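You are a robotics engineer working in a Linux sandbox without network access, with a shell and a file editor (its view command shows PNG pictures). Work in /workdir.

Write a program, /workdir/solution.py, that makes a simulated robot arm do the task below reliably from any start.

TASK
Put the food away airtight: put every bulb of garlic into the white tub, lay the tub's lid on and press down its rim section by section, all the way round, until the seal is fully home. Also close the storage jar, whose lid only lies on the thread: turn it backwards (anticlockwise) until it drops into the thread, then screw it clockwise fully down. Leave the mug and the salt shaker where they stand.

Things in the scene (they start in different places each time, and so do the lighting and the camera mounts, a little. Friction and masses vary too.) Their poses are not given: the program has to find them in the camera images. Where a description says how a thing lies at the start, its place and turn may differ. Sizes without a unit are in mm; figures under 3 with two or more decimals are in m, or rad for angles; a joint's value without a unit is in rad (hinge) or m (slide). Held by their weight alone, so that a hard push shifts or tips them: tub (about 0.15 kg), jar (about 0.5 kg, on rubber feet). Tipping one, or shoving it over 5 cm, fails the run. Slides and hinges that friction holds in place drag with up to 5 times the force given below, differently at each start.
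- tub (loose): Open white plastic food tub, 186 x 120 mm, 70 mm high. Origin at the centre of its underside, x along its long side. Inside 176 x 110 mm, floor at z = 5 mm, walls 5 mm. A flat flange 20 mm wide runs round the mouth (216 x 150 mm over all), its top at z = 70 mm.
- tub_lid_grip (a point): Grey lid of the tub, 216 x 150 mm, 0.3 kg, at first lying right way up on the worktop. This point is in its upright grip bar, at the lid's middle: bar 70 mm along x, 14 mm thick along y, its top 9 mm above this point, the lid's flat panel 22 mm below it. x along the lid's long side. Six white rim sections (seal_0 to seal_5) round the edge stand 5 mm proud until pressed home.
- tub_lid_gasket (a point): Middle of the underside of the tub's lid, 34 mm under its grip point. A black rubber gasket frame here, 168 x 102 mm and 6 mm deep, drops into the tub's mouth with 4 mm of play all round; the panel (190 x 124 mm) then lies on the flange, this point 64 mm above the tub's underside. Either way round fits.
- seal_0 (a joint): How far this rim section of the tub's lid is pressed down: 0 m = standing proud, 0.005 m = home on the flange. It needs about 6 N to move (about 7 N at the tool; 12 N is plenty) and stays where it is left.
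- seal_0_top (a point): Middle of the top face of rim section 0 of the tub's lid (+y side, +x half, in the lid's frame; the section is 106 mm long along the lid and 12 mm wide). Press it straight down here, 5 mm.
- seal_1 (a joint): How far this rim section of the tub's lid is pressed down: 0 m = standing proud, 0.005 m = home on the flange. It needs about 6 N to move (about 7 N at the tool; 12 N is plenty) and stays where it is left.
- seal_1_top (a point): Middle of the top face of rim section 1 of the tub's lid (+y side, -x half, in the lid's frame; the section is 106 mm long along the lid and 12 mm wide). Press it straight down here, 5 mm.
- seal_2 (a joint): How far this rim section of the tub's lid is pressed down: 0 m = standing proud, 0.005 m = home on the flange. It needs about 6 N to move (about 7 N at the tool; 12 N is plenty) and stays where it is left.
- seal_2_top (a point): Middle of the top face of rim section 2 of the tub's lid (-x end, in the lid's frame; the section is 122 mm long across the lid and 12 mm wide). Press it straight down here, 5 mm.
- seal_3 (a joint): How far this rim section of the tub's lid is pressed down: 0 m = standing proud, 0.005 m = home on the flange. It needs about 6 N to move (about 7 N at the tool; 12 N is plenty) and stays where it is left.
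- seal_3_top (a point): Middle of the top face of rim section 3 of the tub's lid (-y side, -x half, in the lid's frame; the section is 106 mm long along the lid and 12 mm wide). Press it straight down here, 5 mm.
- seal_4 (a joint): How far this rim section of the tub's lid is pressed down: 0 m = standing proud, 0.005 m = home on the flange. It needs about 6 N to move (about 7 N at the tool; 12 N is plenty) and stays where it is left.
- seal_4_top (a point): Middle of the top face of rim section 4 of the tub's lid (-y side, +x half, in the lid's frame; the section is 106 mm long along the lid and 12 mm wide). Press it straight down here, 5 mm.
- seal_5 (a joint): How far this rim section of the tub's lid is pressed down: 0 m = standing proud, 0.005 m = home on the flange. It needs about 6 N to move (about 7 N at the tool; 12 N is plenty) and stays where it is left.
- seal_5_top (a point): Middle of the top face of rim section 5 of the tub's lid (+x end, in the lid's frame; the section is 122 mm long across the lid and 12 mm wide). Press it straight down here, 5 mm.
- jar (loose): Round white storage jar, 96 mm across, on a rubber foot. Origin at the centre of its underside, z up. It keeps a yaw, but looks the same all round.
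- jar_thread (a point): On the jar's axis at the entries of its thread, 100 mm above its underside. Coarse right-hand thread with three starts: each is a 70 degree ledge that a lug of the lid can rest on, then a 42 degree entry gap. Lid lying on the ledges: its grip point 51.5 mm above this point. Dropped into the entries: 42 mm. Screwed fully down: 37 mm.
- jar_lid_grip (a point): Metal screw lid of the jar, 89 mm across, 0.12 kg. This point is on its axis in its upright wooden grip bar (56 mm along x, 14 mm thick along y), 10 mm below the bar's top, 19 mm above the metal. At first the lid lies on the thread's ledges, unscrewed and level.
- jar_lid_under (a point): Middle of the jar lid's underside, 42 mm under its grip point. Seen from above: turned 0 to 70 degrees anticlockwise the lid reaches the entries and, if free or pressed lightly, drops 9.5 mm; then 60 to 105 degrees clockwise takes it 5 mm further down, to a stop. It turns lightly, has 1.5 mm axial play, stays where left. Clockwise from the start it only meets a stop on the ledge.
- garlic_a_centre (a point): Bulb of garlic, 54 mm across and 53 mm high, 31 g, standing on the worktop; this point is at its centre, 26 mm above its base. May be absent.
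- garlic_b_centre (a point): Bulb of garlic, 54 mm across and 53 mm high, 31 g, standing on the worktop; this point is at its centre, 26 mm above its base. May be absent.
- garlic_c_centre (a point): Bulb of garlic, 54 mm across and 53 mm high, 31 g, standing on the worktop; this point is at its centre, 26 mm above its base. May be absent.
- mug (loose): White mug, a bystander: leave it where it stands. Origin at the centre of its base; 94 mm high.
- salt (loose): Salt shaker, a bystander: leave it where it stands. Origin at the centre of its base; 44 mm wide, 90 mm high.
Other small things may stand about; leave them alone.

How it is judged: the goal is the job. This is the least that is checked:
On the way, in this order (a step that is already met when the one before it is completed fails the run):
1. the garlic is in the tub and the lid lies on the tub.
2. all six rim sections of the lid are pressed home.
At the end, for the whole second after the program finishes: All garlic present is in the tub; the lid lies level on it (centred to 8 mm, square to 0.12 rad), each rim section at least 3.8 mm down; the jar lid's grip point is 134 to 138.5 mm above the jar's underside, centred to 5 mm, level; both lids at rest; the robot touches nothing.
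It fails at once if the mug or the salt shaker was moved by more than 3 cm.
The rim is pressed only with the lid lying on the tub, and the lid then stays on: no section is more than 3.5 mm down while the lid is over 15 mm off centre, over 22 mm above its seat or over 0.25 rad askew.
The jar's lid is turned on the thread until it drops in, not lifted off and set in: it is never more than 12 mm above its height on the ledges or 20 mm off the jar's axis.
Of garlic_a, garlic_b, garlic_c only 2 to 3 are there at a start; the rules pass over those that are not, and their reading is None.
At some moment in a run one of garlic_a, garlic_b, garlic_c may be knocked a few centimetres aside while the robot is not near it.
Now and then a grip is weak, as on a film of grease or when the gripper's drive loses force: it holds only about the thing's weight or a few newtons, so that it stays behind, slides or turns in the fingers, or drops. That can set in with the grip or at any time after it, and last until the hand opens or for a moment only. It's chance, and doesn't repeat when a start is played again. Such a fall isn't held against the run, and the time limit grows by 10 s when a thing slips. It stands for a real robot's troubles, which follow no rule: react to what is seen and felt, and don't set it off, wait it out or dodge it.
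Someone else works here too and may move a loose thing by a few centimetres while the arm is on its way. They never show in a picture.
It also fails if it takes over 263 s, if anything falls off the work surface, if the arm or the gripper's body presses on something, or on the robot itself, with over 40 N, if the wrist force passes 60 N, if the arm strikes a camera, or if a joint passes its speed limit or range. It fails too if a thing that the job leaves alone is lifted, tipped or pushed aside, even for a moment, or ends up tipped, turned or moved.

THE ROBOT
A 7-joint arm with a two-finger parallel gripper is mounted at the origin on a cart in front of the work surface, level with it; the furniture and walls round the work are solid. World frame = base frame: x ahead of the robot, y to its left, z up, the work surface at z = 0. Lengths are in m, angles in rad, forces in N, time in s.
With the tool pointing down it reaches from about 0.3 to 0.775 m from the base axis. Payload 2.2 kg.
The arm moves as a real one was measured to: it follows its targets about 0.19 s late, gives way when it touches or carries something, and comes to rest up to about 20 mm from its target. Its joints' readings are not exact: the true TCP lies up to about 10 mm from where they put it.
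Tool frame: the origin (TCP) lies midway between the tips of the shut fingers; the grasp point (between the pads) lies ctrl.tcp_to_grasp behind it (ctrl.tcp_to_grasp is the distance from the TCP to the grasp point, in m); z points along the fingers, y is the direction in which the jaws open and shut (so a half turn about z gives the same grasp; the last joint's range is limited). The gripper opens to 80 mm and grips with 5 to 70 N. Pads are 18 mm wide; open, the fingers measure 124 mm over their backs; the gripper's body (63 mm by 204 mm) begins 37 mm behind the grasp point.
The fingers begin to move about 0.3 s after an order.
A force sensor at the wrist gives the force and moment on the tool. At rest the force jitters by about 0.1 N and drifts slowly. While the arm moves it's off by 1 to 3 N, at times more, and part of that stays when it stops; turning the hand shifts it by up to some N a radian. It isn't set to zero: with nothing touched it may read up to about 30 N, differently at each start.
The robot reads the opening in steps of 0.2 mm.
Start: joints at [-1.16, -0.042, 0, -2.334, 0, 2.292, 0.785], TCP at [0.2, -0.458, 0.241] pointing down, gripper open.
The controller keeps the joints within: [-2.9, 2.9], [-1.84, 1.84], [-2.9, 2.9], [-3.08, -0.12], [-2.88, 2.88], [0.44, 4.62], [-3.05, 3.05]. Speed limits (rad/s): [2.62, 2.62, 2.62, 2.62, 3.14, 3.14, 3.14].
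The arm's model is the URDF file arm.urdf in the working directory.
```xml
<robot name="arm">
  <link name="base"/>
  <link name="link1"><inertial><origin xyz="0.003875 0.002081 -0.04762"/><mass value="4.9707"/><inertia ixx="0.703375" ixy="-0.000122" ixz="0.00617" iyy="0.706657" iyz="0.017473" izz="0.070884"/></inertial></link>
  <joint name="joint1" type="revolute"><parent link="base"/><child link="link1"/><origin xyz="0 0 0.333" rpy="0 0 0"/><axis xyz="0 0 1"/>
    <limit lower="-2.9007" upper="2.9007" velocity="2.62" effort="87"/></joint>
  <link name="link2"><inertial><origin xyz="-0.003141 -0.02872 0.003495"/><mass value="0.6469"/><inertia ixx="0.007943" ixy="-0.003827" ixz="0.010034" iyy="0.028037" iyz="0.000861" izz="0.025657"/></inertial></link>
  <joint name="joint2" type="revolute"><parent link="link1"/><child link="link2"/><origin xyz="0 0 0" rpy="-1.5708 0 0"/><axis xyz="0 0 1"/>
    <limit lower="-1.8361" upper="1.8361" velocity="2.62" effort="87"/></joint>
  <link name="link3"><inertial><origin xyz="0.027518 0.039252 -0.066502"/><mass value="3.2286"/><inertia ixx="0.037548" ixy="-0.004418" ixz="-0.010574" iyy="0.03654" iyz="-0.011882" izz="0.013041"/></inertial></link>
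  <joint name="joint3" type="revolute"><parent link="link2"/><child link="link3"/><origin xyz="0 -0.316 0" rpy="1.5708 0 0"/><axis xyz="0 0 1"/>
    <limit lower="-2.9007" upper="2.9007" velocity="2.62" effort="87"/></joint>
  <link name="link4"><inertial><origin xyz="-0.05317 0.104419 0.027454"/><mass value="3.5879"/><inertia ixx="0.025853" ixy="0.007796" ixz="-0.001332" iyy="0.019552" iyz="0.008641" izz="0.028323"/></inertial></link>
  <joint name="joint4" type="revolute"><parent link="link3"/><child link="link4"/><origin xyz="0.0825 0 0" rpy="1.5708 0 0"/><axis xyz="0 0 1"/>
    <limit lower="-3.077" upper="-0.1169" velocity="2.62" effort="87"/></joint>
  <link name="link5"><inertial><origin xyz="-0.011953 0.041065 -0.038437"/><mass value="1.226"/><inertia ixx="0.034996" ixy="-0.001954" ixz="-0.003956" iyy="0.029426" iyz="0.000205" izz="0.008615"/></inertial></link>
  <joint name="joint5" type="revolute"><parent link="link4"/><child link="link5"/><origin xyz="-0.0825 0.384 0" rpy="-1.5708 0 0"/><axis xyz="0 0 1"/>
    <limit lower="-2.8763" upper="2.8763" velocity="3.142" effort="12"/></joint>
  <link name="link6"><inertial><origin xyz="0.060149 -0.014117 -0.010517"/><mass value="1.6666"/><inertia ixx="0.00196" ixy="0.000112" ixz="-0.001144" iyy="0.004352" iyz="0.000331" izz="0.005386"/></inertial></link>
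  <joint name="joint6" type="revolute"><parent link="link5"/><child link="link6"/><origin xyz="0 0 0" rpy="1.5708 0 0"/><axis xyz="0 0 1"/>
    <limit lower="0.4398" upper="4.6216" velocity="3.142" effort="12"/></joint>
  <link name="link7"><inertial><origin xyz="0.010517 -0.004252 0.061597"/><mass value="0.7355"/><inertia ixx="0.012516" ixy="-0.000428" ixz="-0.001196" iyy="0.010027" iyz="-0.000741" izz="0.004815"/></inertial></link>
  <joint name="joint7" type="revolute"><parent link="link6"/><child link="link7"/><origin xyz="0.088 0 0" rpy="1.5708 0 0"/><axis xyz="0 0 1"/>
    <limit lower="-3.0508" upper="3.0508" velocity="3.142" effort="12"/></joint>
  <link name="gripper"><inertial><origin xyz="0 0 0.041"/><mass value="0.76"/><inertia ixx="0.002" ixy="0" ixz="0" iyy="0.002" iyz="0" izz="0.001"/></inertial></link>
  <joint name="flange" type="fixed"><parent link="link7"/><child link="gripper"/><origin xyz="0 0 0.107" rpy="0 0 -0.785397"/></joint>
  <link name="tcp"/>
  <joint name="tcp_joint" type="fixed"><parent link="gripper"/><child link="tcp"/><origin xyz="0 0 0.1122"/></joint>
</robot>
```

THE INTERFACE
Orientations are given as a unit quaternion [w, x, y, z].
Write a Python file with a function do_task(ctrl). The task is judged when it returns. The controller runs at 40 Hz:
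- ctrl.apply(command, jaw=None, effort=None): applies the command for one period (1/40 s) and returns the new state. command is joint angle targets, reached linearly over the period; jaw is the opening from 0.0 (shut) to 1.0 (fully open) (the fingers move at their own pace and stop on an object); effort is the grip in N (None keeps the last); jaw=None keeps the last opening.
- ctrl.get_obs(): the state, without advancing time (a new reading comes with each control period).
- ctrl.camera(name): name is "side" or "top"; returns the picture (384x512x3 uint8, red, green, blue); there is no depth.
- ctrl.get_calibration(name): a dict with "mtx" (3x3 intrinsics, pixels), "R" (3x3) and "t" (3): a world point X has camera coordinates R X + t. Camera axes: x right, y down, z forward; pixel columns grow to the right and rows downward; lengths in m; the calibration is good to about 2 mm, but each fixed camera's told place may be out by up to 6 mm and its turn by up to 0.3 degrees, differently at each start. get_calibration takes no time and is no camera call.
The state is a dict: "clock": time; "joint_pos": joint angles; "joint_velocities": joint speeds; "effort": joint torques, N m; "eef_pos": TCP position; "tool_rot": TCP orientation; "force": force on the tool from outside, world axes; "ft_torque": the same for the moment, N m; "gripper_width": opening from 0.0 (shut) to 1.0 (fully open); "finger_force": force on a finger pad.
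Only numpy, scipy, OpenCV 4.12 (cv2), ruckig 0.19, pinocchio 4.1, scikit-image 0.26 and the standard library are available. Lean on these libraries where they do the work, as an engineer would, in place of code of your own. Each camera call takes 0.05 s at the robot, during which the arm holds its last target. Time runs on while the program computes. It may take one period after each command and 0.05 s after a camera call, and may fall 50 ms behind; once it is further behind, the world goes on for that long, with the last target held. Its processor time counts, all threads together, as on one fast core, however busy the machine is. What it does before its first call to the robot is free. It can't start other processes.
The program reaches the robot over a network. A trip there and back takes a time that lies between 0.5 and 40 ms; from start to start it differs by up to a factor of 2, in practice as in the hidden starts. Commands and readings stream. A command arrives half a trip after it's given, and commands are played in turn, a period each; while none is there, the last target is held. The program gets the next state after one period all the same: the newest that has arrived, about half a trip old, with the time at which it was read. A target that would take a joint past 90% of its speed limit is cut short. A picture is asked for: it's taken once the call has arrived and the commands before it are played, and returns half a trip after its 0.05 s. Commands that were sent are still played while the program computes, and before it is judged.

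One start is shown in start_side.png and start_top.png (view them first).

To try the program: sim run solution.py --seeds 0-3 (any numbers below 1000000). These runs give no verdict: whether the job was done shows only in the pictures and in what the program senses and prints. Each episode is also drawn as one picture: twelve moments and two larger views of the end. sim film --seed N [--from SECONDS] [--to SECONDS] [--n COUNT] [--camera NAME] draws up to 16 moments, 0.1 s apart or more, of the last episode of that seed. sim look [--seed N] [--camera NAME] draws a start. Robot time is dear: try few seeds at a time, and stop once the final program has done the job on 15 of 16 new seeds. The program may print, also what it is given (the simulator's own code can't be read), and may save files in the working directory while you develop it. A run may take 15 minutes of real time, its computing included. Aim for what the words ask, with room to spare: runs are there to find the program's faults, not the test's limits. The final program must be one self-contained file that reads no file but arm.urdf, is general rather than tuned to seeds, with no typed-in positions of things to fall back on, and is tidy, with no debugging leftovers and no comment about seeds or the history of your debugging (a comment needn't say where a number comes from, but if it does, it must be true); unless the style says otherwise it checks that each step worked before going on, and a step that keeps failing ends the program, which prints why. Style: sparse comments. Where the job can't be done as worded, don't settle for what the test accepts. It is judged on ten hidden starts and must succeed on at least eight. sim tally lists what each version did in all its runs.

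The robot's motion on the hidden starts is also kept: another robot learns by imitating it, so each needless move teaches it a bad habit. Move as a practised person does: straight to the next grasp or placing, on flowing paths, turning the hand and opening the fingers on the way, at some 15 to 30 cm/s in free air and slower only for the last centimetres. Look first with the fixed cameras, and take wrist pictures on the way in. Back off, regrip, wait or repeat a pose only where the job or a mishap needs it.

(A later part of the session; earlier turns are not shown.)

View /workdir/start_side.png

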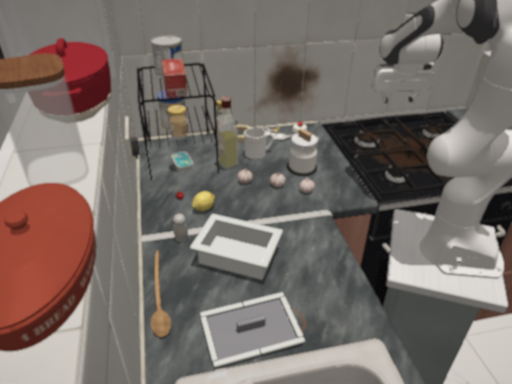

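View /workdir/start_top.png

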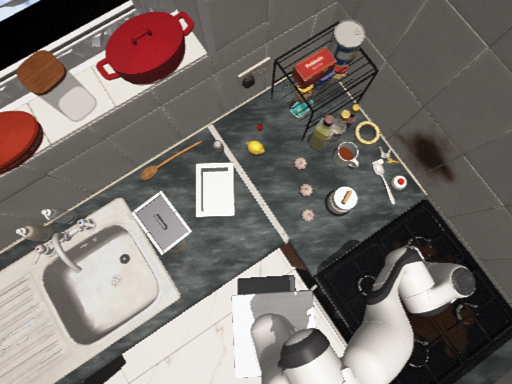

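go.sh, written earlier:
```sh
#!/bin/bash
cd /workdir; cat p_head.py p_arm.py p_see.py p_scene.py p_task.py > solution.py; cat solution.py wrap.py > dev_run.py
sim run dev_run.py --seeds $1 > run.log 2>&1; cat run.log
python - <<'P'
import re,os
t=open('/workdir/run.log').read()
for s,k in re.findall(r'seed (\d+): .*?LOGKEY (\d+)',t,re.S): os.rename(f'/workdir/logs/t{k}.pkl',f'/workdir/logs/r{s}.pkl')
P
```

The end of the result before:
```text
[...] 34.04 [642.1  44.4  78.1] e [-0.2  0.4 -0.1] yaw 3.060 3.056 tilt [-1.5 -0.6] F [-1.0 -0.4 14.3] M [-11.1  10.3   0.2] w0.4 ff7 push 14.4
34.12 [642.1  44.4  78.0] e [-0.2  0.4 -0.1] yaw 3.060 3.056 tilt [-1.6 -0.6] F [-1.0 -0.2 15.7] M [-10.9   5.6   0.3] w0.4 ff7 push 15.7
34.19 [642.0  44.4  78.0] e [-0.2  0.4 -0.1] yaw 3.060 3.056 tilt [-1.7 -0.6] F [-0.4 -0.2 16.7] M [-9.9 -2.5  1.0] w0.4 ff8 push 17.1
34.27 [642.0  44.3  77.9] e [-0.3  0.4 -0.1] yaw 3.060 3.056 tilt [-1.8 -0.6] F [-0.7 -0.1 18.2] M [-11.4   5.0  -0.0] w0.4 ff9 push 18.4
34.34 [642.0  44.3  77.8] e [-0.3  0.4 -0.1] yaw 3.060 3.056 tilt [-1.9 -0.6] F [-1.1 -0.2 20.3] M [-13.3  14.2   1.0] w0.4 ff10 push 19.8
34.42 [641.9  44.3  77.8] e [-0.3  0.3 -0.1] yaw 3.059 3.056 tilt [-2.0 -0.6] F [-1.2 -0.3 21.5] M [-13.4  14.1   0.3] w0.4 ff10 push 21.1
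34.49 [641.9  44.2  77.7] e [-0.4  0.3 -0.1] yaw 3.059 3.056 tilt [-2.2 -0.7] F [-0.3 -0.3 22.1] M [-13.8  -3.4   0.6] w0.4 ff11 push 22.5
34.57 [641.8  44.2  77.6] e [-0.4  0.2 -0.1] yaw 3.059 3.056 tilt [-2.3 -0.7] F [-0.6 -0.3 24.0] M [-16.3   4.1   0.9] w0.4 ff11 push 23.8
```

```bash
cd /workdir && cat p_head.py p_arm.py
```

```bash
cd /workdir && cat p_task.py
```

```bash
cd /workdir && cat p_see.py
```

```bash
cd /workdir && cat p_scene.py; cat wrap.py go.sh show.py
```

```text
"""Close the jar, put the garlic into the tub, lay the tub's lid on and press its rim home.

Things are located by fitting edge models to the two fixed cameras. The dark cap on the wrist is
fitted the same way, which gives the offset between the joint readings and the cameras' frame.
A pose is [x, y, z, yaw, tilt about x, tilt about y].
"""
from collections import deque
from dataclasses import dataclass

import cv2
import numpy as np
import pinocchio as pin
import ruckig
from scipy import ndimage
from scipy.optimize import least_squares
from skimage.feature import peak_local_max

cv2.setNumThreads(1)

DT = 1 / 40
MODEL = pin.buildModelFromUrdf("arm.urdf")
DATA = MODEL.createData()
TCP, FLANGE = MODEL.getFrameId("tcp"), MODEL.getFrameId("gripper")
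ALIGNED = pin.LOCAL_WORLD_ALIGNED

# The arm's impedance law and joint friction, identified from its logged torques.
JOINT_K = np.diag([40.0, 30, 50, 25, 35, 25, 10])
JOINT_D = np.diag([4.0, 6, 5, 5, 3, 2, 1])
TOOL_K = np.diag([400.0] * 3 + [15.0] * 3)
TOOL_D = np.diag([37.0] * 3 + [2.0] * 3)
FRICTION = np.array([0.9, 1.15, 0.56, 1.0, 0.7, 0.73, 0.53])
ROTOR_INERTIA = np.array([0.06, 0.07, 0.07, 0.07, 0.05, 0.06, 0.033])
TORQUE_BIAS = np.array([-0.35, -1.2, 0.21, 0.43, 0.0, -0.12, 0.0])
LAG_STEPS = 5
SAG = 0.006  # the fingertips hang about this much lower than the joints read
JAW_SPAN = 0.08
CAMERA_TIME = 0.05
ACCEL, JERK_PER_ACCEL = 0.8, 6.0


class Failure(Exception):
    """A step that cannot be completed; the message says why."""


def rot_z(angle):
    return pin.rpy.rpyToMatrix(0.0, 0.0, float(angle))


def wrap(angle, period=np.pi):
    return (angle + period / 2) % period - period / 2


def tool_rotation(yaw, tilt=(0.0, 0.0)):
    return pin.exp3(np.array([*tilt, 0.0])) @ rot_z(yaw) @ np.diag([1.0, -1.0, -1.0])


def jacobian(q, frame=TCP):
    return pin.computeFrameJacobian(MODEL, DATA, q, frame, ALIGNED).copy()


def tool_position(q):
    pin.forwardKinematics(MODEL, DATA, q)
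    return pin.updateFramePlacement(MODEL, DATA, TCP).translation.copy()


def solve_ik(q, position, rotation):
    """Newton steps from a nearby q, keeping the elbow upright (joint 3 at zero)."""
    for _ in range(3):
        J = np.vstack([jacobian(q), np.eye(7)[2]])
        pose = pin.updateFramePlacement(MODEL, DATA, TCP)
        error = np.r_[position - pose.translation, pin.log3(rotation @ pose.rotation.T), -q[2]]
        q = q + np.linalg.solve(J.T @ J + 1e-5 * np.eye(7), J.T @ error)
    return q


class Profile:
    """Jerk-limited motion of a few coordinates whose goal may change at any time."""

    def __init__(self, start):
        n = len(start)
        self.otg, self.inp, self.out = ruckig.Ruckig(n, DT), ruckig.InputParameter(n), ruckig.OutputParameter(n)
        self.inp.synchronization = ruckig.Synchronization.Phase
        self.hold(start)

    def hold(self, position):
        self.pos = self.goal = np.array(position, float)
        self.inp.current_position = list(self.pos)
        self.inp.current_velocity = self.inp.current_acceleration = [0.0] * len(self.pos)
        self.time_left = 0.0

    def aim(self, goal, speed, accel):
        self.goal = np.array(goal, float)
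        self.inp.control_interface = ruckig.ControlInterface.Position
        self.inp.target_position, self.inp.target_velocity = list(self.goal), [0.0] * len(self.goal)
        self.inp.max_velocity, self.inp.max_acceleration = list(speed), list(accel)
        self.inp.max_jerk = [JERK_PER_ACCEL * a for a in accel]
        trajectory = ruckig.Trajectory(len(self.goal))
        self.otg.calculate(self.inp, trajectory)
        self.time_left = trajectory.duration

    def cruise(self, velocity):
        self.inp.control_interface = ruckig.ControlInterface.Velocity
        self.inp.target_velocity = list(velocity)
        self.time_left = np.inf

    def step(self):
        if self.time_left > 0:
            self.otg.update(self.inp, self.out)
            self.out.pass_to_input(self.inp)
            self.pos = np.array(self.out.new_position)
            if self.time_left < np.inf:
                self.time_left = max(self.out.trajectory.duration - self.out.time, 0.0)


class Arm:
    """Tracks a tool path given in the cameras' frame; the height can be put under force control."""

    def __init__(self, ctrl):
        self.ctrl = ctrl
        self.obs = ctrl.get_obs()
        self.offset = np.array([0.0, 0.0, -SAG])  # the cameras' frame minus the joint readings' frame
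        self.eased_offset = self.offset.copy()
        x, y, z = self.position
        q = self.obs["joint_pos"]
        self.plane = Profile([x, y, q[0] - q[6] + np.pi / 4, 0.0, 0.0])
        self.height = Profile([z])
        self.path = deque([q] * (LAG_STEPS + 1), maxlen=LAG_STEPS + 1)
        self.speed, self.integral = np.zeros(7), np.zeros(7)
        self.push, self.push_trim, self.load = None, 0.0, 0.0
        self.wrenches = deque([np.r_[self.obs["force"], self.obs["ft_torque"]]], maxlen=8)
        self.tare()
        self.jaw, self.effort = 1.0, 20.0
        self.missed = 0

    @property
    def clock(self):
        return self.obs["clock"]

    @property
    def position(self):
        return self.obs["eef_pos"] + self.eased_offset

    @property
    def yaw(self):
        x_axis = pin.Quaternion(*self.obs["tool_rot"]).matrix()[:, 0]
        return self.plane.pos[2] + wrap(np.arctan2(x_axis[1], x_axis[0]) - self.plane.pos[2])

    @property
    def width(self):
        return self.obs["gripper_width"] * JAW_SPAN

    @property
    def wrench(self):
        return np.mean(list(self.wrenches)[-2:], 0) - self.zero

    def tare(self):
        self.zero = np.mean(self.wrenches, 0)

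    def set_jaws(self, width, effort=None):
        self.jaw, self.effort = min(width / JAW_SPAN, 1.0), effort or self.effort

    def aim_plane(self, xy, yaw, tilt=(0.0, 0.0), speed=0.28, turn=1.8):
        way = np.abs(np.asarray(xy) - self.plane.pos[:2]) + 1e-6
        share = np.maximum(way / np.linalg.norm(way), 0.5)
        self.plane.aim([*xy, yaw, *tilt], [*speed * share, turn, 0.8, 0.8], [*ACCEL * share, 5.0, 3.0, 3.0])

    def aim_height(self, z, speed=0.22):
        self.push, self.push_trim = None, 0.0
        self.height.aim([z], [speed], [ACCEL])

    def sink(self, speed):
        self.height.cruise([-speed])

    def braking_distance(self, to_speed):
        """How far the hand sinks on while it slows down to this speed."""
        speed = -self.height.inp.current_velocity[0] + max(-self.height.inp.current_acceleration[0], 0) / JERK_PER_ACCEL
        return (speed + to_speed) * np.sqrt(max(speed - to_speed, 0) / (ACCEL * JERK_PER_ACCEL))

    def halt(self):
        self.plane.hold(self.plane.pos)

    def advance(self):
        self.plane.step()
        if self.push is None:
            self.height.step()
        else:
            self.height.hold([self.position[2]])
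        self.eased_offset += np.clip(0.25 * (self.offset - self.eased_offset), -0.001, 0.001)
        x, y, yaw, *tilt = self.plane.pos
        q = solve_ik(self.path[-1], np.r_[x, y, self.height.pos] - self.eased_offset, tool_rotation(yaw, tilt))
        speed = (q - self.path[-1]) / DT
        self.path.append(q)
        return speed

    def step(self, lead=0.0):
        """One control period: the target is offset so that the soft arm's lag and friction cancel."""
        periods, self.missed = 1 + self.missed, 0
        for _ in range(periods):
            speed = self.advance()
        q, error = self.path[-1], self.path[0] - self.obs["joint_pos"]
        J = jacobian(q)
        weight, urge = self.load, 0.0
        if self.push is not None:
            up = np.linalg.solve(np.vstack([J, np.eye(7)[2]]), np.eye(7)[2])
            speed, error = speed - up * (J[2] @ speed), error - up * (J[2] @ error)
            shortfall = self.push - self.wrench[2]
            self.push_trim = np.clip(self.push_trim + 2.0 * DT * shortfall, -5.0, 5.0)
            weight, urge = weight - self.push - self.push_trim, -0.004 * shortfall * up
        accel = np.clip((speed - self.speed) / (periods * DT), -6, 6)
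        self.speed = speed
        flange = jacobian(q, FLANGE)
        stiffness = JOINT_K + flange.T @ TOOL_K @ flange
        self.integral += 0.8 * DT * stiffness @ np.clip(error, -0.004, 0.004)
        self.integral = np.clip(self.integral, -1.5 * FRICTION, 1.5 * FRICTION)
        torque = pin.rnea(MODEL, DATA, q, speed, 0.9 * accel).copy() - pin.computeGeneralizedGravity(MODEL, DATA, q)
        torque += (JOINT_D + flange.T @ TOOL_D @ flange) @ (speed + 0.5 * DT * accel) + weight * J[2] + self.integral
        torque += TORQUE_BIAS + ROTOR_INERTIA * accel + 0.9 * FRICTION * np.tanh((speed + 7 * error + urge) / 0.012)
        command = q + 0.4 * error + lead * speed + np.linalg.solve(stiffness, torque)
        command = np.clip(command, MODEL.lowerPositionLimit + 0.02, MODEL.upperPositionLimit - 0.02)
        self.obs = self.ctrl.apply(command, jaw=self.jaw, effort=self.effort)
        self.wrenches.append(np.r_[self.obs["force"], self.obs["ft_torque"]])

    def run(self, until, limit=10.0):
        """Steps until the condition holds; False if the time runs out first."""
        for _ in range(round(limit / DT)):
            if until():
                return True
            self.step()
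        return bool(until())

    def pause(self, seconds):
        self.run(lambda: False, seconds)

    def picture(self, name):
        """A picture taken on the move, and the joint angles at that moment."""
        self.step(lead=0.04)
        before = self.obs
        picture = self.ctrl.camera(name)
        self.obs = self.ctrl.get_obs()
        self.missed = min(round((self.clock - before["clock"]) / DT), 4)
        share = 1 - CAMERA_TIME / max(self.clock - before["clock"], CAMERA_TIME)
        return picture, before["joint_pos"] + share * (self.obs["joint_pos"] - before["joint_pos"])
```

```text


ATTEMPTS = 4
WRIST_LIMIT = 2.95
BAR = 0.014
SEALS = np.array([[0.053, 0.0665], [-0.053, 0.0665], [-0.0995, 0], [-0.053, -0.0665], [0.053, -0.0665], [0.0995, 0]])
SEAL_TOP, SEAL_TRAVEL, MAX_PRESS = LID_SEAT + RIM_TOP, 0.005, 40.0
SENSOR_HEIGHT = 0.222  # above the fingertips

# Points on the hand's body and on its open fingers, in the tool frame about the grasp point.
HAND_BODY = np.array([[side * x, y, z] for x, z in ((0.026, -0.037), (0.032, -0.06), (0.0, -0.037))
                      for side in (-1, 1) for y in np.linspace(-0.102, 0.102, 13)])
FINGERS = np.array([[x, side * y, z] for y, z in ((0.04, 0.005), (0.05, 0.005), (0.062, -0.025))
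                    for side in (-1, 1) for x in (-0.01, 0.01)])


def always():
    return True


def wrist_angle(xy, yaw):
    return np.arctan2(xy[1], xy[0]) - yaw + np.pi / 4


class Job:
    def __init__(self, ctrl):
        self.arm = Arm(ctrl)
        self.scene = Scene(self.arm)
        self.grasp_depth = ctrl.tcp_to_grasp
        self.garlic_count = len(self.scene.garlic)
        if self.garlic_count not in (2, 3):
            raise Failure(f"expected two or three bulbs of garlic but see {self.garlic_count}")
        self.stowed = []

    # Moves

    def nearest_yaw(self, xy, yaw):
        start = self.arm.plane.goal[2]
        options = start + wrap(yaw - start) + np.pi * np.array([0, -1, 1])
        return min((y for y in options if abs(wrist_angle(xy, y)) < WRIST_LIMIT - 0.2), key=lambda y: abs(y - start))

    def rise(self, z, clear, ok=always):
        """Starts up to z and returns at the height from which a sideways move may blend in."""
        arm = self.arm
        arm.aim_height(z)
        arm.run(lambda: arm.height.pos[0] >= clear or not ok())

    def approach(self, target, update, floor, ok=always, early_look=True, lead=0.25):
        """Travels to target() = (xy, yaw, tilt) and starts down towards the floor height.

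        Pictures are taken on the way in, and update() revises the target from them.
        """
        arm, scene = self.arm, self.scene
        travel_z = arm.height.goal[0]
        arm.aim_plane(*target())
        if early_look and arm.plane.time_left > 1.0:
            arm.run(lambda: arm.plane.time_left < 0.9)
            scene.shoot(scene.top)
            update()
            arm.aim_plane(*target())
        for _ in range(ATTEMPTS):
            if not arm.run(lambda: arm.plane.time_left < 0.45 or not ok()) or not ok():
                return False
            arm.aim_height(floor, np.clip((travel_z - floor) / 0.55, 0.02, 0.17))
            arm.run(lambda: arm.plane.time_left <= lead)
            scene.shoot(scene.side, scene.top)
            scene.update_hand()
            arm.step()
            if update() is False or not ok():
                return False
            goal = arm.plane.goal
            arm.aim_plane(*target())
            if distance(arm.plane.goal, goal) < 0.01 and np.abs(arm.plane.goal - goal).max() < 0.15:
                return True
            arm.aim_plane(goal[:2], goal[2], goal[3:])
            self.rise(travel_z, travel_z - 0.025)
            arm.aim_plane(*target())
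        return False

    def lower(self, z, jaws, effort=None, force=8.0):
        """Goes down to z, ordering the jaws so that they move on arrival; False if something is in the way."""
        arm = self.arm
        arm.tare()
        arm.aim_height(z, 0.16)

        def blocked():
            return arm.wrench[2] > force

        arm.run(lambda: blocked() or arm.height.time_left < 0.25)
        if not blocked():
            arm.set_jaws(jaws, effort)
            arm.run(blocked, 0.35)
        if blocked():
            arm.height.hold([arm.position[2]])
            return False
        return True

    def touch(self, z, above, below, force=3.0, speed=0.03):
        """Comes to rest on a surface expected between z + above and z - below; False if it is not there."""
        arm = self.arm
        arm.tare()
        arm.push = None
        arm.sink(0.15)
        arm.run(lambda: arm.height.pos[0] - arm.braking_distance(speed) < z + above + 0.002 or arm.wrench[2] > 7)
        arm.sink(speed)
        arm.run(lambda: arm.wrench[2] > (force + 1 if arm.position[2] < z + above + 0.002 else 7) or arm.height.pos[0] < z - below - 0.003)
        arm.height.hold([arm.position[2]])
        if arm.wrench[2] <= force + 1:
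            return False
        arm.push = force
        return arm.position[2] < z + above + 0.003

    def feel_height(self, z):
        """The fingertips are known to be at this height: corrects the hand's offset with it."""
        arm = self.arm
        change = z - arm.position[2]
        arm.offset[2] = arm.eased_offset[2] = arm.eased_offset[2] + change
        arm.height.hold(arm.height.pos + change)

    def await_grip(self, low, high):
        """Waits for the closing jaws to stop; True if they stop between these widths."""
        arm, widths = self.arm, deque(maxlen=3)

        def stopped():
            widths.append(arm.width)
            return arm.width < low or len(widths) == 3 and arm.width < high and np.ptp(widths) < 0.0005

        return arm.run(stopped, 1.5) and arm.width >= low

    def release(self, width):
        arm = self.arm
        free = min(arm.width + 0.004, width - 0.002)
        arm.set_jaws(width)
        arm.run(lambda: arm.width > free, 1.0)

    def look_from_aside(self, xy, side):
        """Swings the arm out of the top camera's line to xy, to the left (1) or right (-1), and takes pictures."""
        arm = self.arm
        arm.load = 0.0
        self.rise(0.21, 0.17)
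        bearing = np.arctan2(xy[1], xy[0]) + (0.6 if side > 0 else -0.75)
        spot = 0.42 * np.array([np.cos(bearing), np.sin(bearing)])
        arm.aim_plane(spot, self.nearest_yaw(spot, arm.plane.goal[2]))
        arm.run(lambda: arm.plane.time_left == 0)
        self.scene.shoot(self.scene.side, self.scene.top)

    # Jar

    def close_jar(self):
        arm, scene = self.arm, self.scene
        for attempt in range(ATTEMPTS):
            if attempt:
                self.release(0.06)
                self.look_from_aside(scene.jar, -1)
                scene.locate_jar()
            if self.grip_jar_lid() and self.screw_jar_lid():
                self.feel_height(JAR_METAL - JAR_DROP - JAR_SCREW)
                arm.aim_height(arm.height.pos[0])
                self.release(JAW_SPAN)
                self.rise(0.175, 0.14)
                return
        raise Failure("the jar's lid would not screw down")

    def grip_jar_lid(self):
        arm, scene = self.arm, self.scene
        xy = scene.jar[:2]
        # The half turn of the hand that leaves the wrist room for the turns to come.
        middle = 0.15 if scene.jar_metal == JAR_METAL else -0.55
        yaw = scene.jar[3] + np.pi * np.round((wrist_angle(xy, scene.jar[3]) - middle) / np.pi)
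        arm.set_jaws(0.042)
        if not (self.approach(lambda: (xy, yaw), scene.jar_is_in_place, scene.jar_metal + 0.037, early_look=False)
                and self.touch(scene.jar_metal, 0.007 + JAR_METAL - scene.jar_metal, 0.02)):
            return False
        arm.set_jaws(0.0, 35)
        print("jar touch", arm.clock, arm.position[2], scene.jar_metal)
        self.feel_height(scene.jar_metal)
        scene.shoot(scene.top)
        scene.update_hand()
        return self.await_grip(BAR - 0.003, BAR + 0.002)

    def twist(self, angle, done, speed):
        """Turns the jar's lid until done(angle turned), gripping afresh if it slips or the wrist runs out of travel."""
        arm, turned = self.arm, 0.0
        xy = arm.plane.goal[:2]

        def slipped():
            return arm.width > BAR + 0.004

        for _ in range(ATTEMPTS):
            start, wrist = arm.yaw, arm.obs["joint_pos"][6]
            way = np.clip(angle - turned, wrist - WRIST_LIMIT, wrist + WRIST_LIMIT)
            arm.aim_plane(xy, start + way, turn=speed)
            while arm.plane.time_left > 0 and not slipped():
                arm.step()
                if done(abs(turned + arm.yaw - start)):
                    return True
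            if way == angle - turned and not slipped():
                return False
            print("regrip", arm.clock, arm.width)
            turned += arm.yaw - start
            arm.halt()
            if slipped():
                turned -= 0.4 * np.sign(angle)
                self.release(0.04)
            else:
                self.release(JAW_SPAN)
                arm.aim_height(arm.position[2] + 0.005)
                arm.run(lambda: arm.width > 0.07, 1.0)
                arm.aim_plane(xy, arm.yaw - np.pi * np.sign(angle))
                arm.run(lambda: arm.plane.time_left == 0)
                self.touch(arm.position[2] - 0.005, 0.005, 0.012)
            arm.set_jaws(0.0)
            self.await_grip(BAR - 0.003, BAR + 0.002)
            arm.zero[5] += arm.wrench[5]
        return False

    def stop_detector(self):
        """A test, given the angle turned, for the lid's drag rising sharply as it does at a stop."""
        drags = []

        def at_stop(turned):
            if turned > 0.05:
                drags.append(abs(self.arm.wrench[5]))
            return len(drags) > 6 and min(drags[-3:]) > min(np.median(drags[:-3]) + 0.07, 0.3)

        return at_stop

    def screw_jar_lid(self):
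        arm = self.arm
        arm.zero[5] += arm.wrench[5]
        start, at_stop = arm.position[2], self.stop_detector()
        y0 = arm.yaw
        # A lid that already sits in the entries does not drop; it meets their far end instead.
        self.twist(1.55, lambda turned: start - arm.position[2] > 0.002 or at_stop(turned), 0.8)
        arm.halt()
        arm.pause(0.15)
        if start - arm.position[2] > 0.0015:
            arm.run(lambda: start - arm.position[2] > 0.009, 1.0)
        entry, at_stop, halfway = arm.position[2], self.stop_detector(), []
        print("jar entry", arm.clock, entry - start, arm.yaw - y0)
        y0 = arm.yaw

        def home(turned):
            depth = entry - arm.position[2]
            if depth > 0.0025 and not halfway:
                halfway.append(turned)
            return at_stop(turned) and depth > 0.004 or bool(halfway) and turned > halfway[0] + 0.7

        reached = self.twist(-2.5, home, 0.9)
        arm.halt()
        print("jar end", arm.clock, reached, arm.position[2] - entry, arm.yaw - y0, halfway, arm.wrench[5])
        return reached and entry - arm.position[2] > 0.004

    # Garlic

    def stow_garlic(self):
        arm, scene = self.arm, self.scene
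        mishaps = 0
        while scene.garlic:
            merits = [self.plan_garlic_grasp(i)[2] - 0.02 * distance(xy, arm.position) for i, xy in enumerate(scene.garlic)]
            index = int(np.argmax(merits))
            if self.pick_garlic(index) and self.put_garlic(scene.garlic.pop(index)):
                continue
            print("garlic mishap", arm.clock, arm.width)
            mishaps += 1
            if mishaps > ATTEMPTS + 1:
                raise Failure("the garlic could not be got into the tub")
            self.count_garlic()

    def count_garlic(self):
        """Finds every bulb again, in the tub or out of it."""
        arm, scene = self.arm, self.scene
        if arm.position[2] < 0.06:
            self.release(JAW_SPAN)
        for xy, side in ((scene.tub, 1), (scene.tub - [0, 0.2, 0, 0, 0, 0], -1)):
            self.look_from_aside(xy, side)
            scene.update_tub()
            scene.garlic, self.stowed = scene.loose_garlic(), scene.stowed_garlic()
            print("count", scene.garlic, self.stowed)
            if scene.garlic or len(self.stowed) >= self.garlic_count:
                return
        raise Failure("a bulb of garlic is neither in the tub nor in sight")

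    def plan_garlic_grasp(self, index):
        """The yaw and tilt that keep the hand clear of the bulb's neighbours with the least turning, and their merit."""
        scene, xy = self.scene, self.scene.garlic[index]
        yaws = [self.nearest_yaw(xy, yaw) for yaw in ANY_YAW]
        options = [(yaw, lean * rot_z(yaw)[:2, 1]) for yaw in yaws for lean in (0.0, -0.35, 0.35)]
        points = np.array([np.vstack([HAND_BODY, FINGERS]) @ tool_rotation(*option).T for option in options]) + [*xy, 0.026]
        gaps = scene.clearance(points)
        for other in scene.garlic[:index] + scene.garlic[index + 1:]:
            gaps = np.minimum(gaps, np.linalg.norm(points - [*other, GARLIC_Z], axis=-1) - GARLIC_RADIUS + 0.006)
        turning = [abs(yaw - self.arm.plane.pos[2]) + abs(wrap(yaw - scene.tub[3])) + 6 * np.linalg.norm(tilt)
                   for yaw, tilt in options]
        merit = np.minimum(gaps.min(1), 0.014) - 0.002 * np.array(turning)
        return *options[merit.argmax()], merit.max()

    def pick_garlic(self, index):
        arm, scene = self.arm, self.scene
        yaw, tilt, _ = self.plan_garlic_grasp(index)
        print("grasp", arm.clock, scene.garlic[index], yaw, tilt, _)

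        def update():
            nonlocal yaw, tilt
            bulb, tub = scene.garlic[index], scene.tub
            scene.update_tub()
            scene.update_garlic(index)
            if max(distance(bulb, scene.garlic[index]), distance(tub, scene.tub)) > 0.006:
                yaw, tilt, _ = self.plan_garlic_grasp(index)

        def target():
            return scene.garlic[index] + self.grasp_depth * tool_rotation(yaw, tilt)[:2, 2], yaw, tilt

        arm.set_jaws(JAW_SPAN)
        return (self.approach(target, update, 0.062) and self.lower(0.026 - self.grasp_depth, 0.0, 25)
                and self.await_grip(0.036, 0.066))

    def put_garlic(self, origin):
        arm, scene = self.arm, self.scene
        slots = np.linspace(-1, 1, 11) * (0.055 if self.garlic_count > 2 else 0.04)
        slot = max(slots, key=lambda s: min((abs(s - x) for x in self.stowed), default=abs(s))
                   - 0.05 * distance(place(scene.tub, [s, 0, 0]), origin))

        def holding():
            return arm.width > 0.033

        def target():
            xy = place(scene.tub, [slot, 0, 0])[:2]
            return xy, self.nearest_yaw(xy, scene.tub[3])

        self.rise(0.13, 0.075, holding)
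        if not (holding() and self.approach(target, scene.update_tub, 0.092, holding, early_look=False)):
            return False
        # The fingers fit between the tub's walls only near their tips and barely opened.
        body = HAND_BODY @ tool_rotation(arm.plane.goal[2]).T + [*arm.plane.goal[:2], 0.052]
        z = 0.052 if scene.clearance(body, tub=False).min() > 0.006 else 0.066
        opening = arm.width + 0.006
        lowered = self.lower(z - self.grasp_depth, opening, force=6.0)
        print("put", arm.clock, slot, z, lowered, arm.position[2], arm.width)
        if not holding():
            return False
        self.release(opening)
        self.stowed.append(slot)
        self.rise(0.115, 0.066)
        if not lowered:
            self.count_garlic()
        return True

    # Tub lid

    def lay_lid(self):
        arm, scene = self.arm, self.scene
        for attempt in range(ATTEMPTS):
            held = self.grip_lid()
            if held is not None and self.seat_lid(held):
                return
            print("lid mishap", arm.clock, arm.width)
            self.release(0.06)
            self.look_from_aside(scene.tub, -1)
            scene.locate_fallen_lid()
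            for camera in scene.fresh:
                camera.silhouette(place(scene.lid, corners(0.111, 0.078, 0.006, RIM_TOP)), camera.hidden)
            scene.update_tub()
            if (distance(scene.lid, scene.tub) < 0.005 and abs(wrap(scene.lid[3] - scene.tub[3])) < 0.06
                    and np.abs(scene.lid[4:]).max() < 0.015 and scene.lid[2] < LID_SEAT + 0.002):
                scene.lid = np.r_[scene.lid[:2], LID_SEAT, scene.lid[3], 0, 0]
                return
        raise Failure("the lid could not be laid on the tub")

    def plan_lid_grasp(self):
        """Where on the bar the fingertips go, in the lid's frame: low and central unless the hand's body needs room."""
        scene = self.scene
        options = np.array([[x, 0, z] for x in (0.0, -0.015, 0.015) for z in (0.021, 0.030)])
        body = HAND_BODY * [1, -1, -1] + [0, 0, self.grasp_depth]
        gaps = scene.clearance(place(scene.lid, options[:, None] + body)).min(1)
        print("  lid gaps", gaps.round(3))
        return options[np.argmax(np.minimum(gaps, 0.006) - 0.3 * np.abs(options[:, 0]) - 0.1 * options[:, 2])]

    def grip_lid(self):
        """Returns where the gripped lid lies from the fingertips, in the frame of the hand's yaw, or None."""
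        arm, scene = self.arm, self.scene
        level = np.abs(scene.lid[4:]).max() < 0.02
        grip = self.plan_lid_grasp()

        def update():
            nonlocal grip
            lid, tub = scene.lid, scene.tub
            if level:
                scene.update_lid()
            if distance(scene.lid, scene.tub) > 0.17:
                scene.update_tub()
            if max(distance(lid, scene.lid), distance(tub, scene.tub)) > 0.005:
                grip = self.plan_lid_grasp()

        def target():
            xy = place(scene.lid, grip)[:2]
            return xy, self.nearest_yaw(xy, scene.lid[3]), scene.lid[4:]

        arm.set_jaws(0.045 if level else 0.07)
        if not (self.approach(target, update, scene.lid[2] + 0.058) and self.lower(place(scene.lid, grip)[2], 0.0, 60)
                and self.await_grip(BAR - 0.003, BAR + 0.002)):
            return None
        held = (scene.lid[:3] - arm.position) @ orientation(np.r_[0, 0, 0, arm.plane.goal[2:]])
        print("lid grip", arm.clock, held, arm.width)
        return held * [1, 0, 1]

    def seat_lid(self, held):
        arm, scene = self.arm, self.scene
        twist, nudge = 0.0, np.zeros(2)

        def holding():
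            return BAR - 0.004 < arm.width < BAR + 0.004

        def target():
            yaw = self.nearest_yaw(scene.tub, scene.tub[3] - twist)
            return scene.tub[:2] - (rot_z(yaw) @ held)[:2] + nudge, yaw

        def update():
            nonlocal held, twist
            hand = tool_position(scene.joints[scene.side]) + arm.offset
            guess = np.r_[hand + rot_z(arm.yaw) @ held, arm.yaw + twist, 0, 0]
            found = fit(scene.fresh, LID, guess, (0.004, 0.004, 0.0005, 0.03, 0.02, 0.02), (3, 2, 1.5))
            print("  held", arm.clock, (1e3 * (found.pose - guess)).round(1), round(found.support, 2), round(found.seen, 2))
            if found.support > 0.65:
                held, twist = (found.pose[:3] - hand) @ rot_z(arm.yaw), found.pose[3] - arm.yaw
            for camera in scene.fresh:
                camera.silhouette(place(found.pose, corners(0.113, 0.080, 0.0, RIM_TOP + 0.005)), camera.hidden)
            scene.update_tub()

        end = np.r_[scene.tub[:2], 0.085, scene.lid[3] + wrap(scene.tub[3] - scene.lid[3]), 0, 0]
        sweep = [place(pose, LID[0].points * [1, 1, 0]) for pose in np.linspace([*scene.lid[:2], 0.085, scene.lid[3], 0, 0], end, 12)]
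        carry = 0.095 if scene.clearance(np.array(sweep), tub=False).min() > 0.008 else 0.112
        carry = max(carry, scene.lid[2] + 0.035) + 0.1 * np.linalg.norm(scene.lid[4:])
        arm.load = 3.0
        self.rise(carry - held[2], carry - held[2] - 0.03, holding)
        for attempt in range(ATTEMPTS):
            if not (holding() and self.approach(target, update, 0.083 - held[2], holding, early_look=False, lead=0.0)):
                return False
            arm.run(lambda: arm.plane.time_left < 0.3)
            self.touch(LID_SEAT - held[2], 0.012, 0.004, force=3.5)
            arm.push = 5.0
            arm.pause(0.25)
            gap = arm.position[2] + held[2] - LID_SEAT
            print("lid seat", arm.clock, carry, gap, arm.wrench)
            if not holding():
                return False
            if abs(gap) < 0.0028:
                break
            # The gasket rests on the flange; the moment tells on which side.
            force, moment = arm.wrench[:3], arm.wrench[3:]
            contact = np.array([-moment[1], moment[0]]) - SENSOR_HEIGHT * force[:2]
            nudge = nudge - 0.003 * contact / (np.linalg.norm(contact) + 1e-9)
            if attempt == ATTEMPTS - 1:
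                return False
            self.rise(0.09 - held[2], 0.08 - held[2], holding)
        scene.lid = np.r_[(arm.position + rot_z(arm.yaw) @ held)[:2], LID_SEAT, arm.yaw + twist, 0, 0]
        arm.load = 0.0
        arm.aim_height(arm.position[2])
        self.release(0.035)
        self.rise(0.12, 0.10)
        return True

    # Seal

    def seal_lid(self):
        arm, scene = self.arm, self.scene
        arm.set_jaws(0.0, 40)
        first = int(np.argmin(place(scene.lid, np.c_[SEALS, np.zeros(6)])[:, 1]))
        scene.lid[2] -= SEAL_TRAVEL / 2
        needed = 6.0
        for index in np.roll(np.arange(6), -first):
            proud = None
            for _ in range(ATTEMPTS):
                if self.reach_section(SEALS[index]):
                    proud = proud or max(arm.position[2], SEAL_TOP - 0.002)
                    home, needed = self.press_home(proud, needed)
                    if home:
                        break
                self.rise(0.12, 0.11)
            else:
                raise Failure(f"rim section {index} would not go home")
            self.rise(SEAL_TOP + 0.016, SEAL_TOP - 0.002)
        arm.aim_height(0.17)
        arm.run(lambda: arm.height.time_left == 0)

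    def reach_section(self, point):
        """Sets the shut fingers on a rim section, over its inner edge so that pressing does not tip the tub."""
        arm, scene = self.arm, self.scene
        lid = scene.lid
        arm.aim_plane(place(lid, [*point, 0])[:2], arm.plane.goal[2])
        arm.run(lambda: arm.plane.time_left < 0.35)
        arm.aim_height(SEAL_TOP + 0.004, max((arm.height.pos[0] - SEAL_TOP) / 0.5, 0.03))
        arm.run(lambda: arm.plane.time_left < 0.25)
        scene.shoot(scene.side)
        scene.update_lid(least=0.008)
        return scene.lid is lid and arm.run(lambda: arm.width < 0.004, 1.0) and self.touch(SEAL_TOP, 0.004, 0.008, speed=0.022)

    def press_home(self, proud, needed):
        """Presses harder until the section has sunk and then stopped; returns that verdict and the force it took."""
        arm = self.arm
        arm.push = max(0.75 * needed, 4.0)
        heights, sliding = deque(maxlen=6), False
        for _ in range(round(6 / DT)):
            arm.step()
            heights.append(arm.position[2])
            sunk = proud - heights[-1]
            moving = len(heights) < 6 or np.ptp(heights) > 0.0004
            if 0.0015 < sunk < 0.0035 and moving and not sliding:
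                sliding, needed = True, max(arm.wrench[2], 6.0)
                arm.push, arm.push_trim = min(arm.push, needed + 3), min(arm.push_trim, 0.0)
            if sunk > SEAL_TRAVEL - 0.0008 and not moving and arm.wrench[2] > needed + 2:
                print("seal", round(arm.clock, 2), round(1e3 * proud, 1), round(1e3 * sunk, 1), round(needed, 1), round(arm.push, 1))
                return True, needed
            if sunk > SEAL_TRAVEL + 0.004 or arm.push > MAX_PRESS:
                break
            if not (sliding and moving):
                arm.push += 18 * DT
        print("seal bad", arm.clock, proud, sunk, arm.push)
        return False, needed


def do_task(ctrl):
    try:
        job = Job(ctrl)
        job.close_jar()
        job.stow_garlic()
        job.lay_lid()
        job.seal_lid()
    except Failure as failure:
        print("Stopped:", failure)
```

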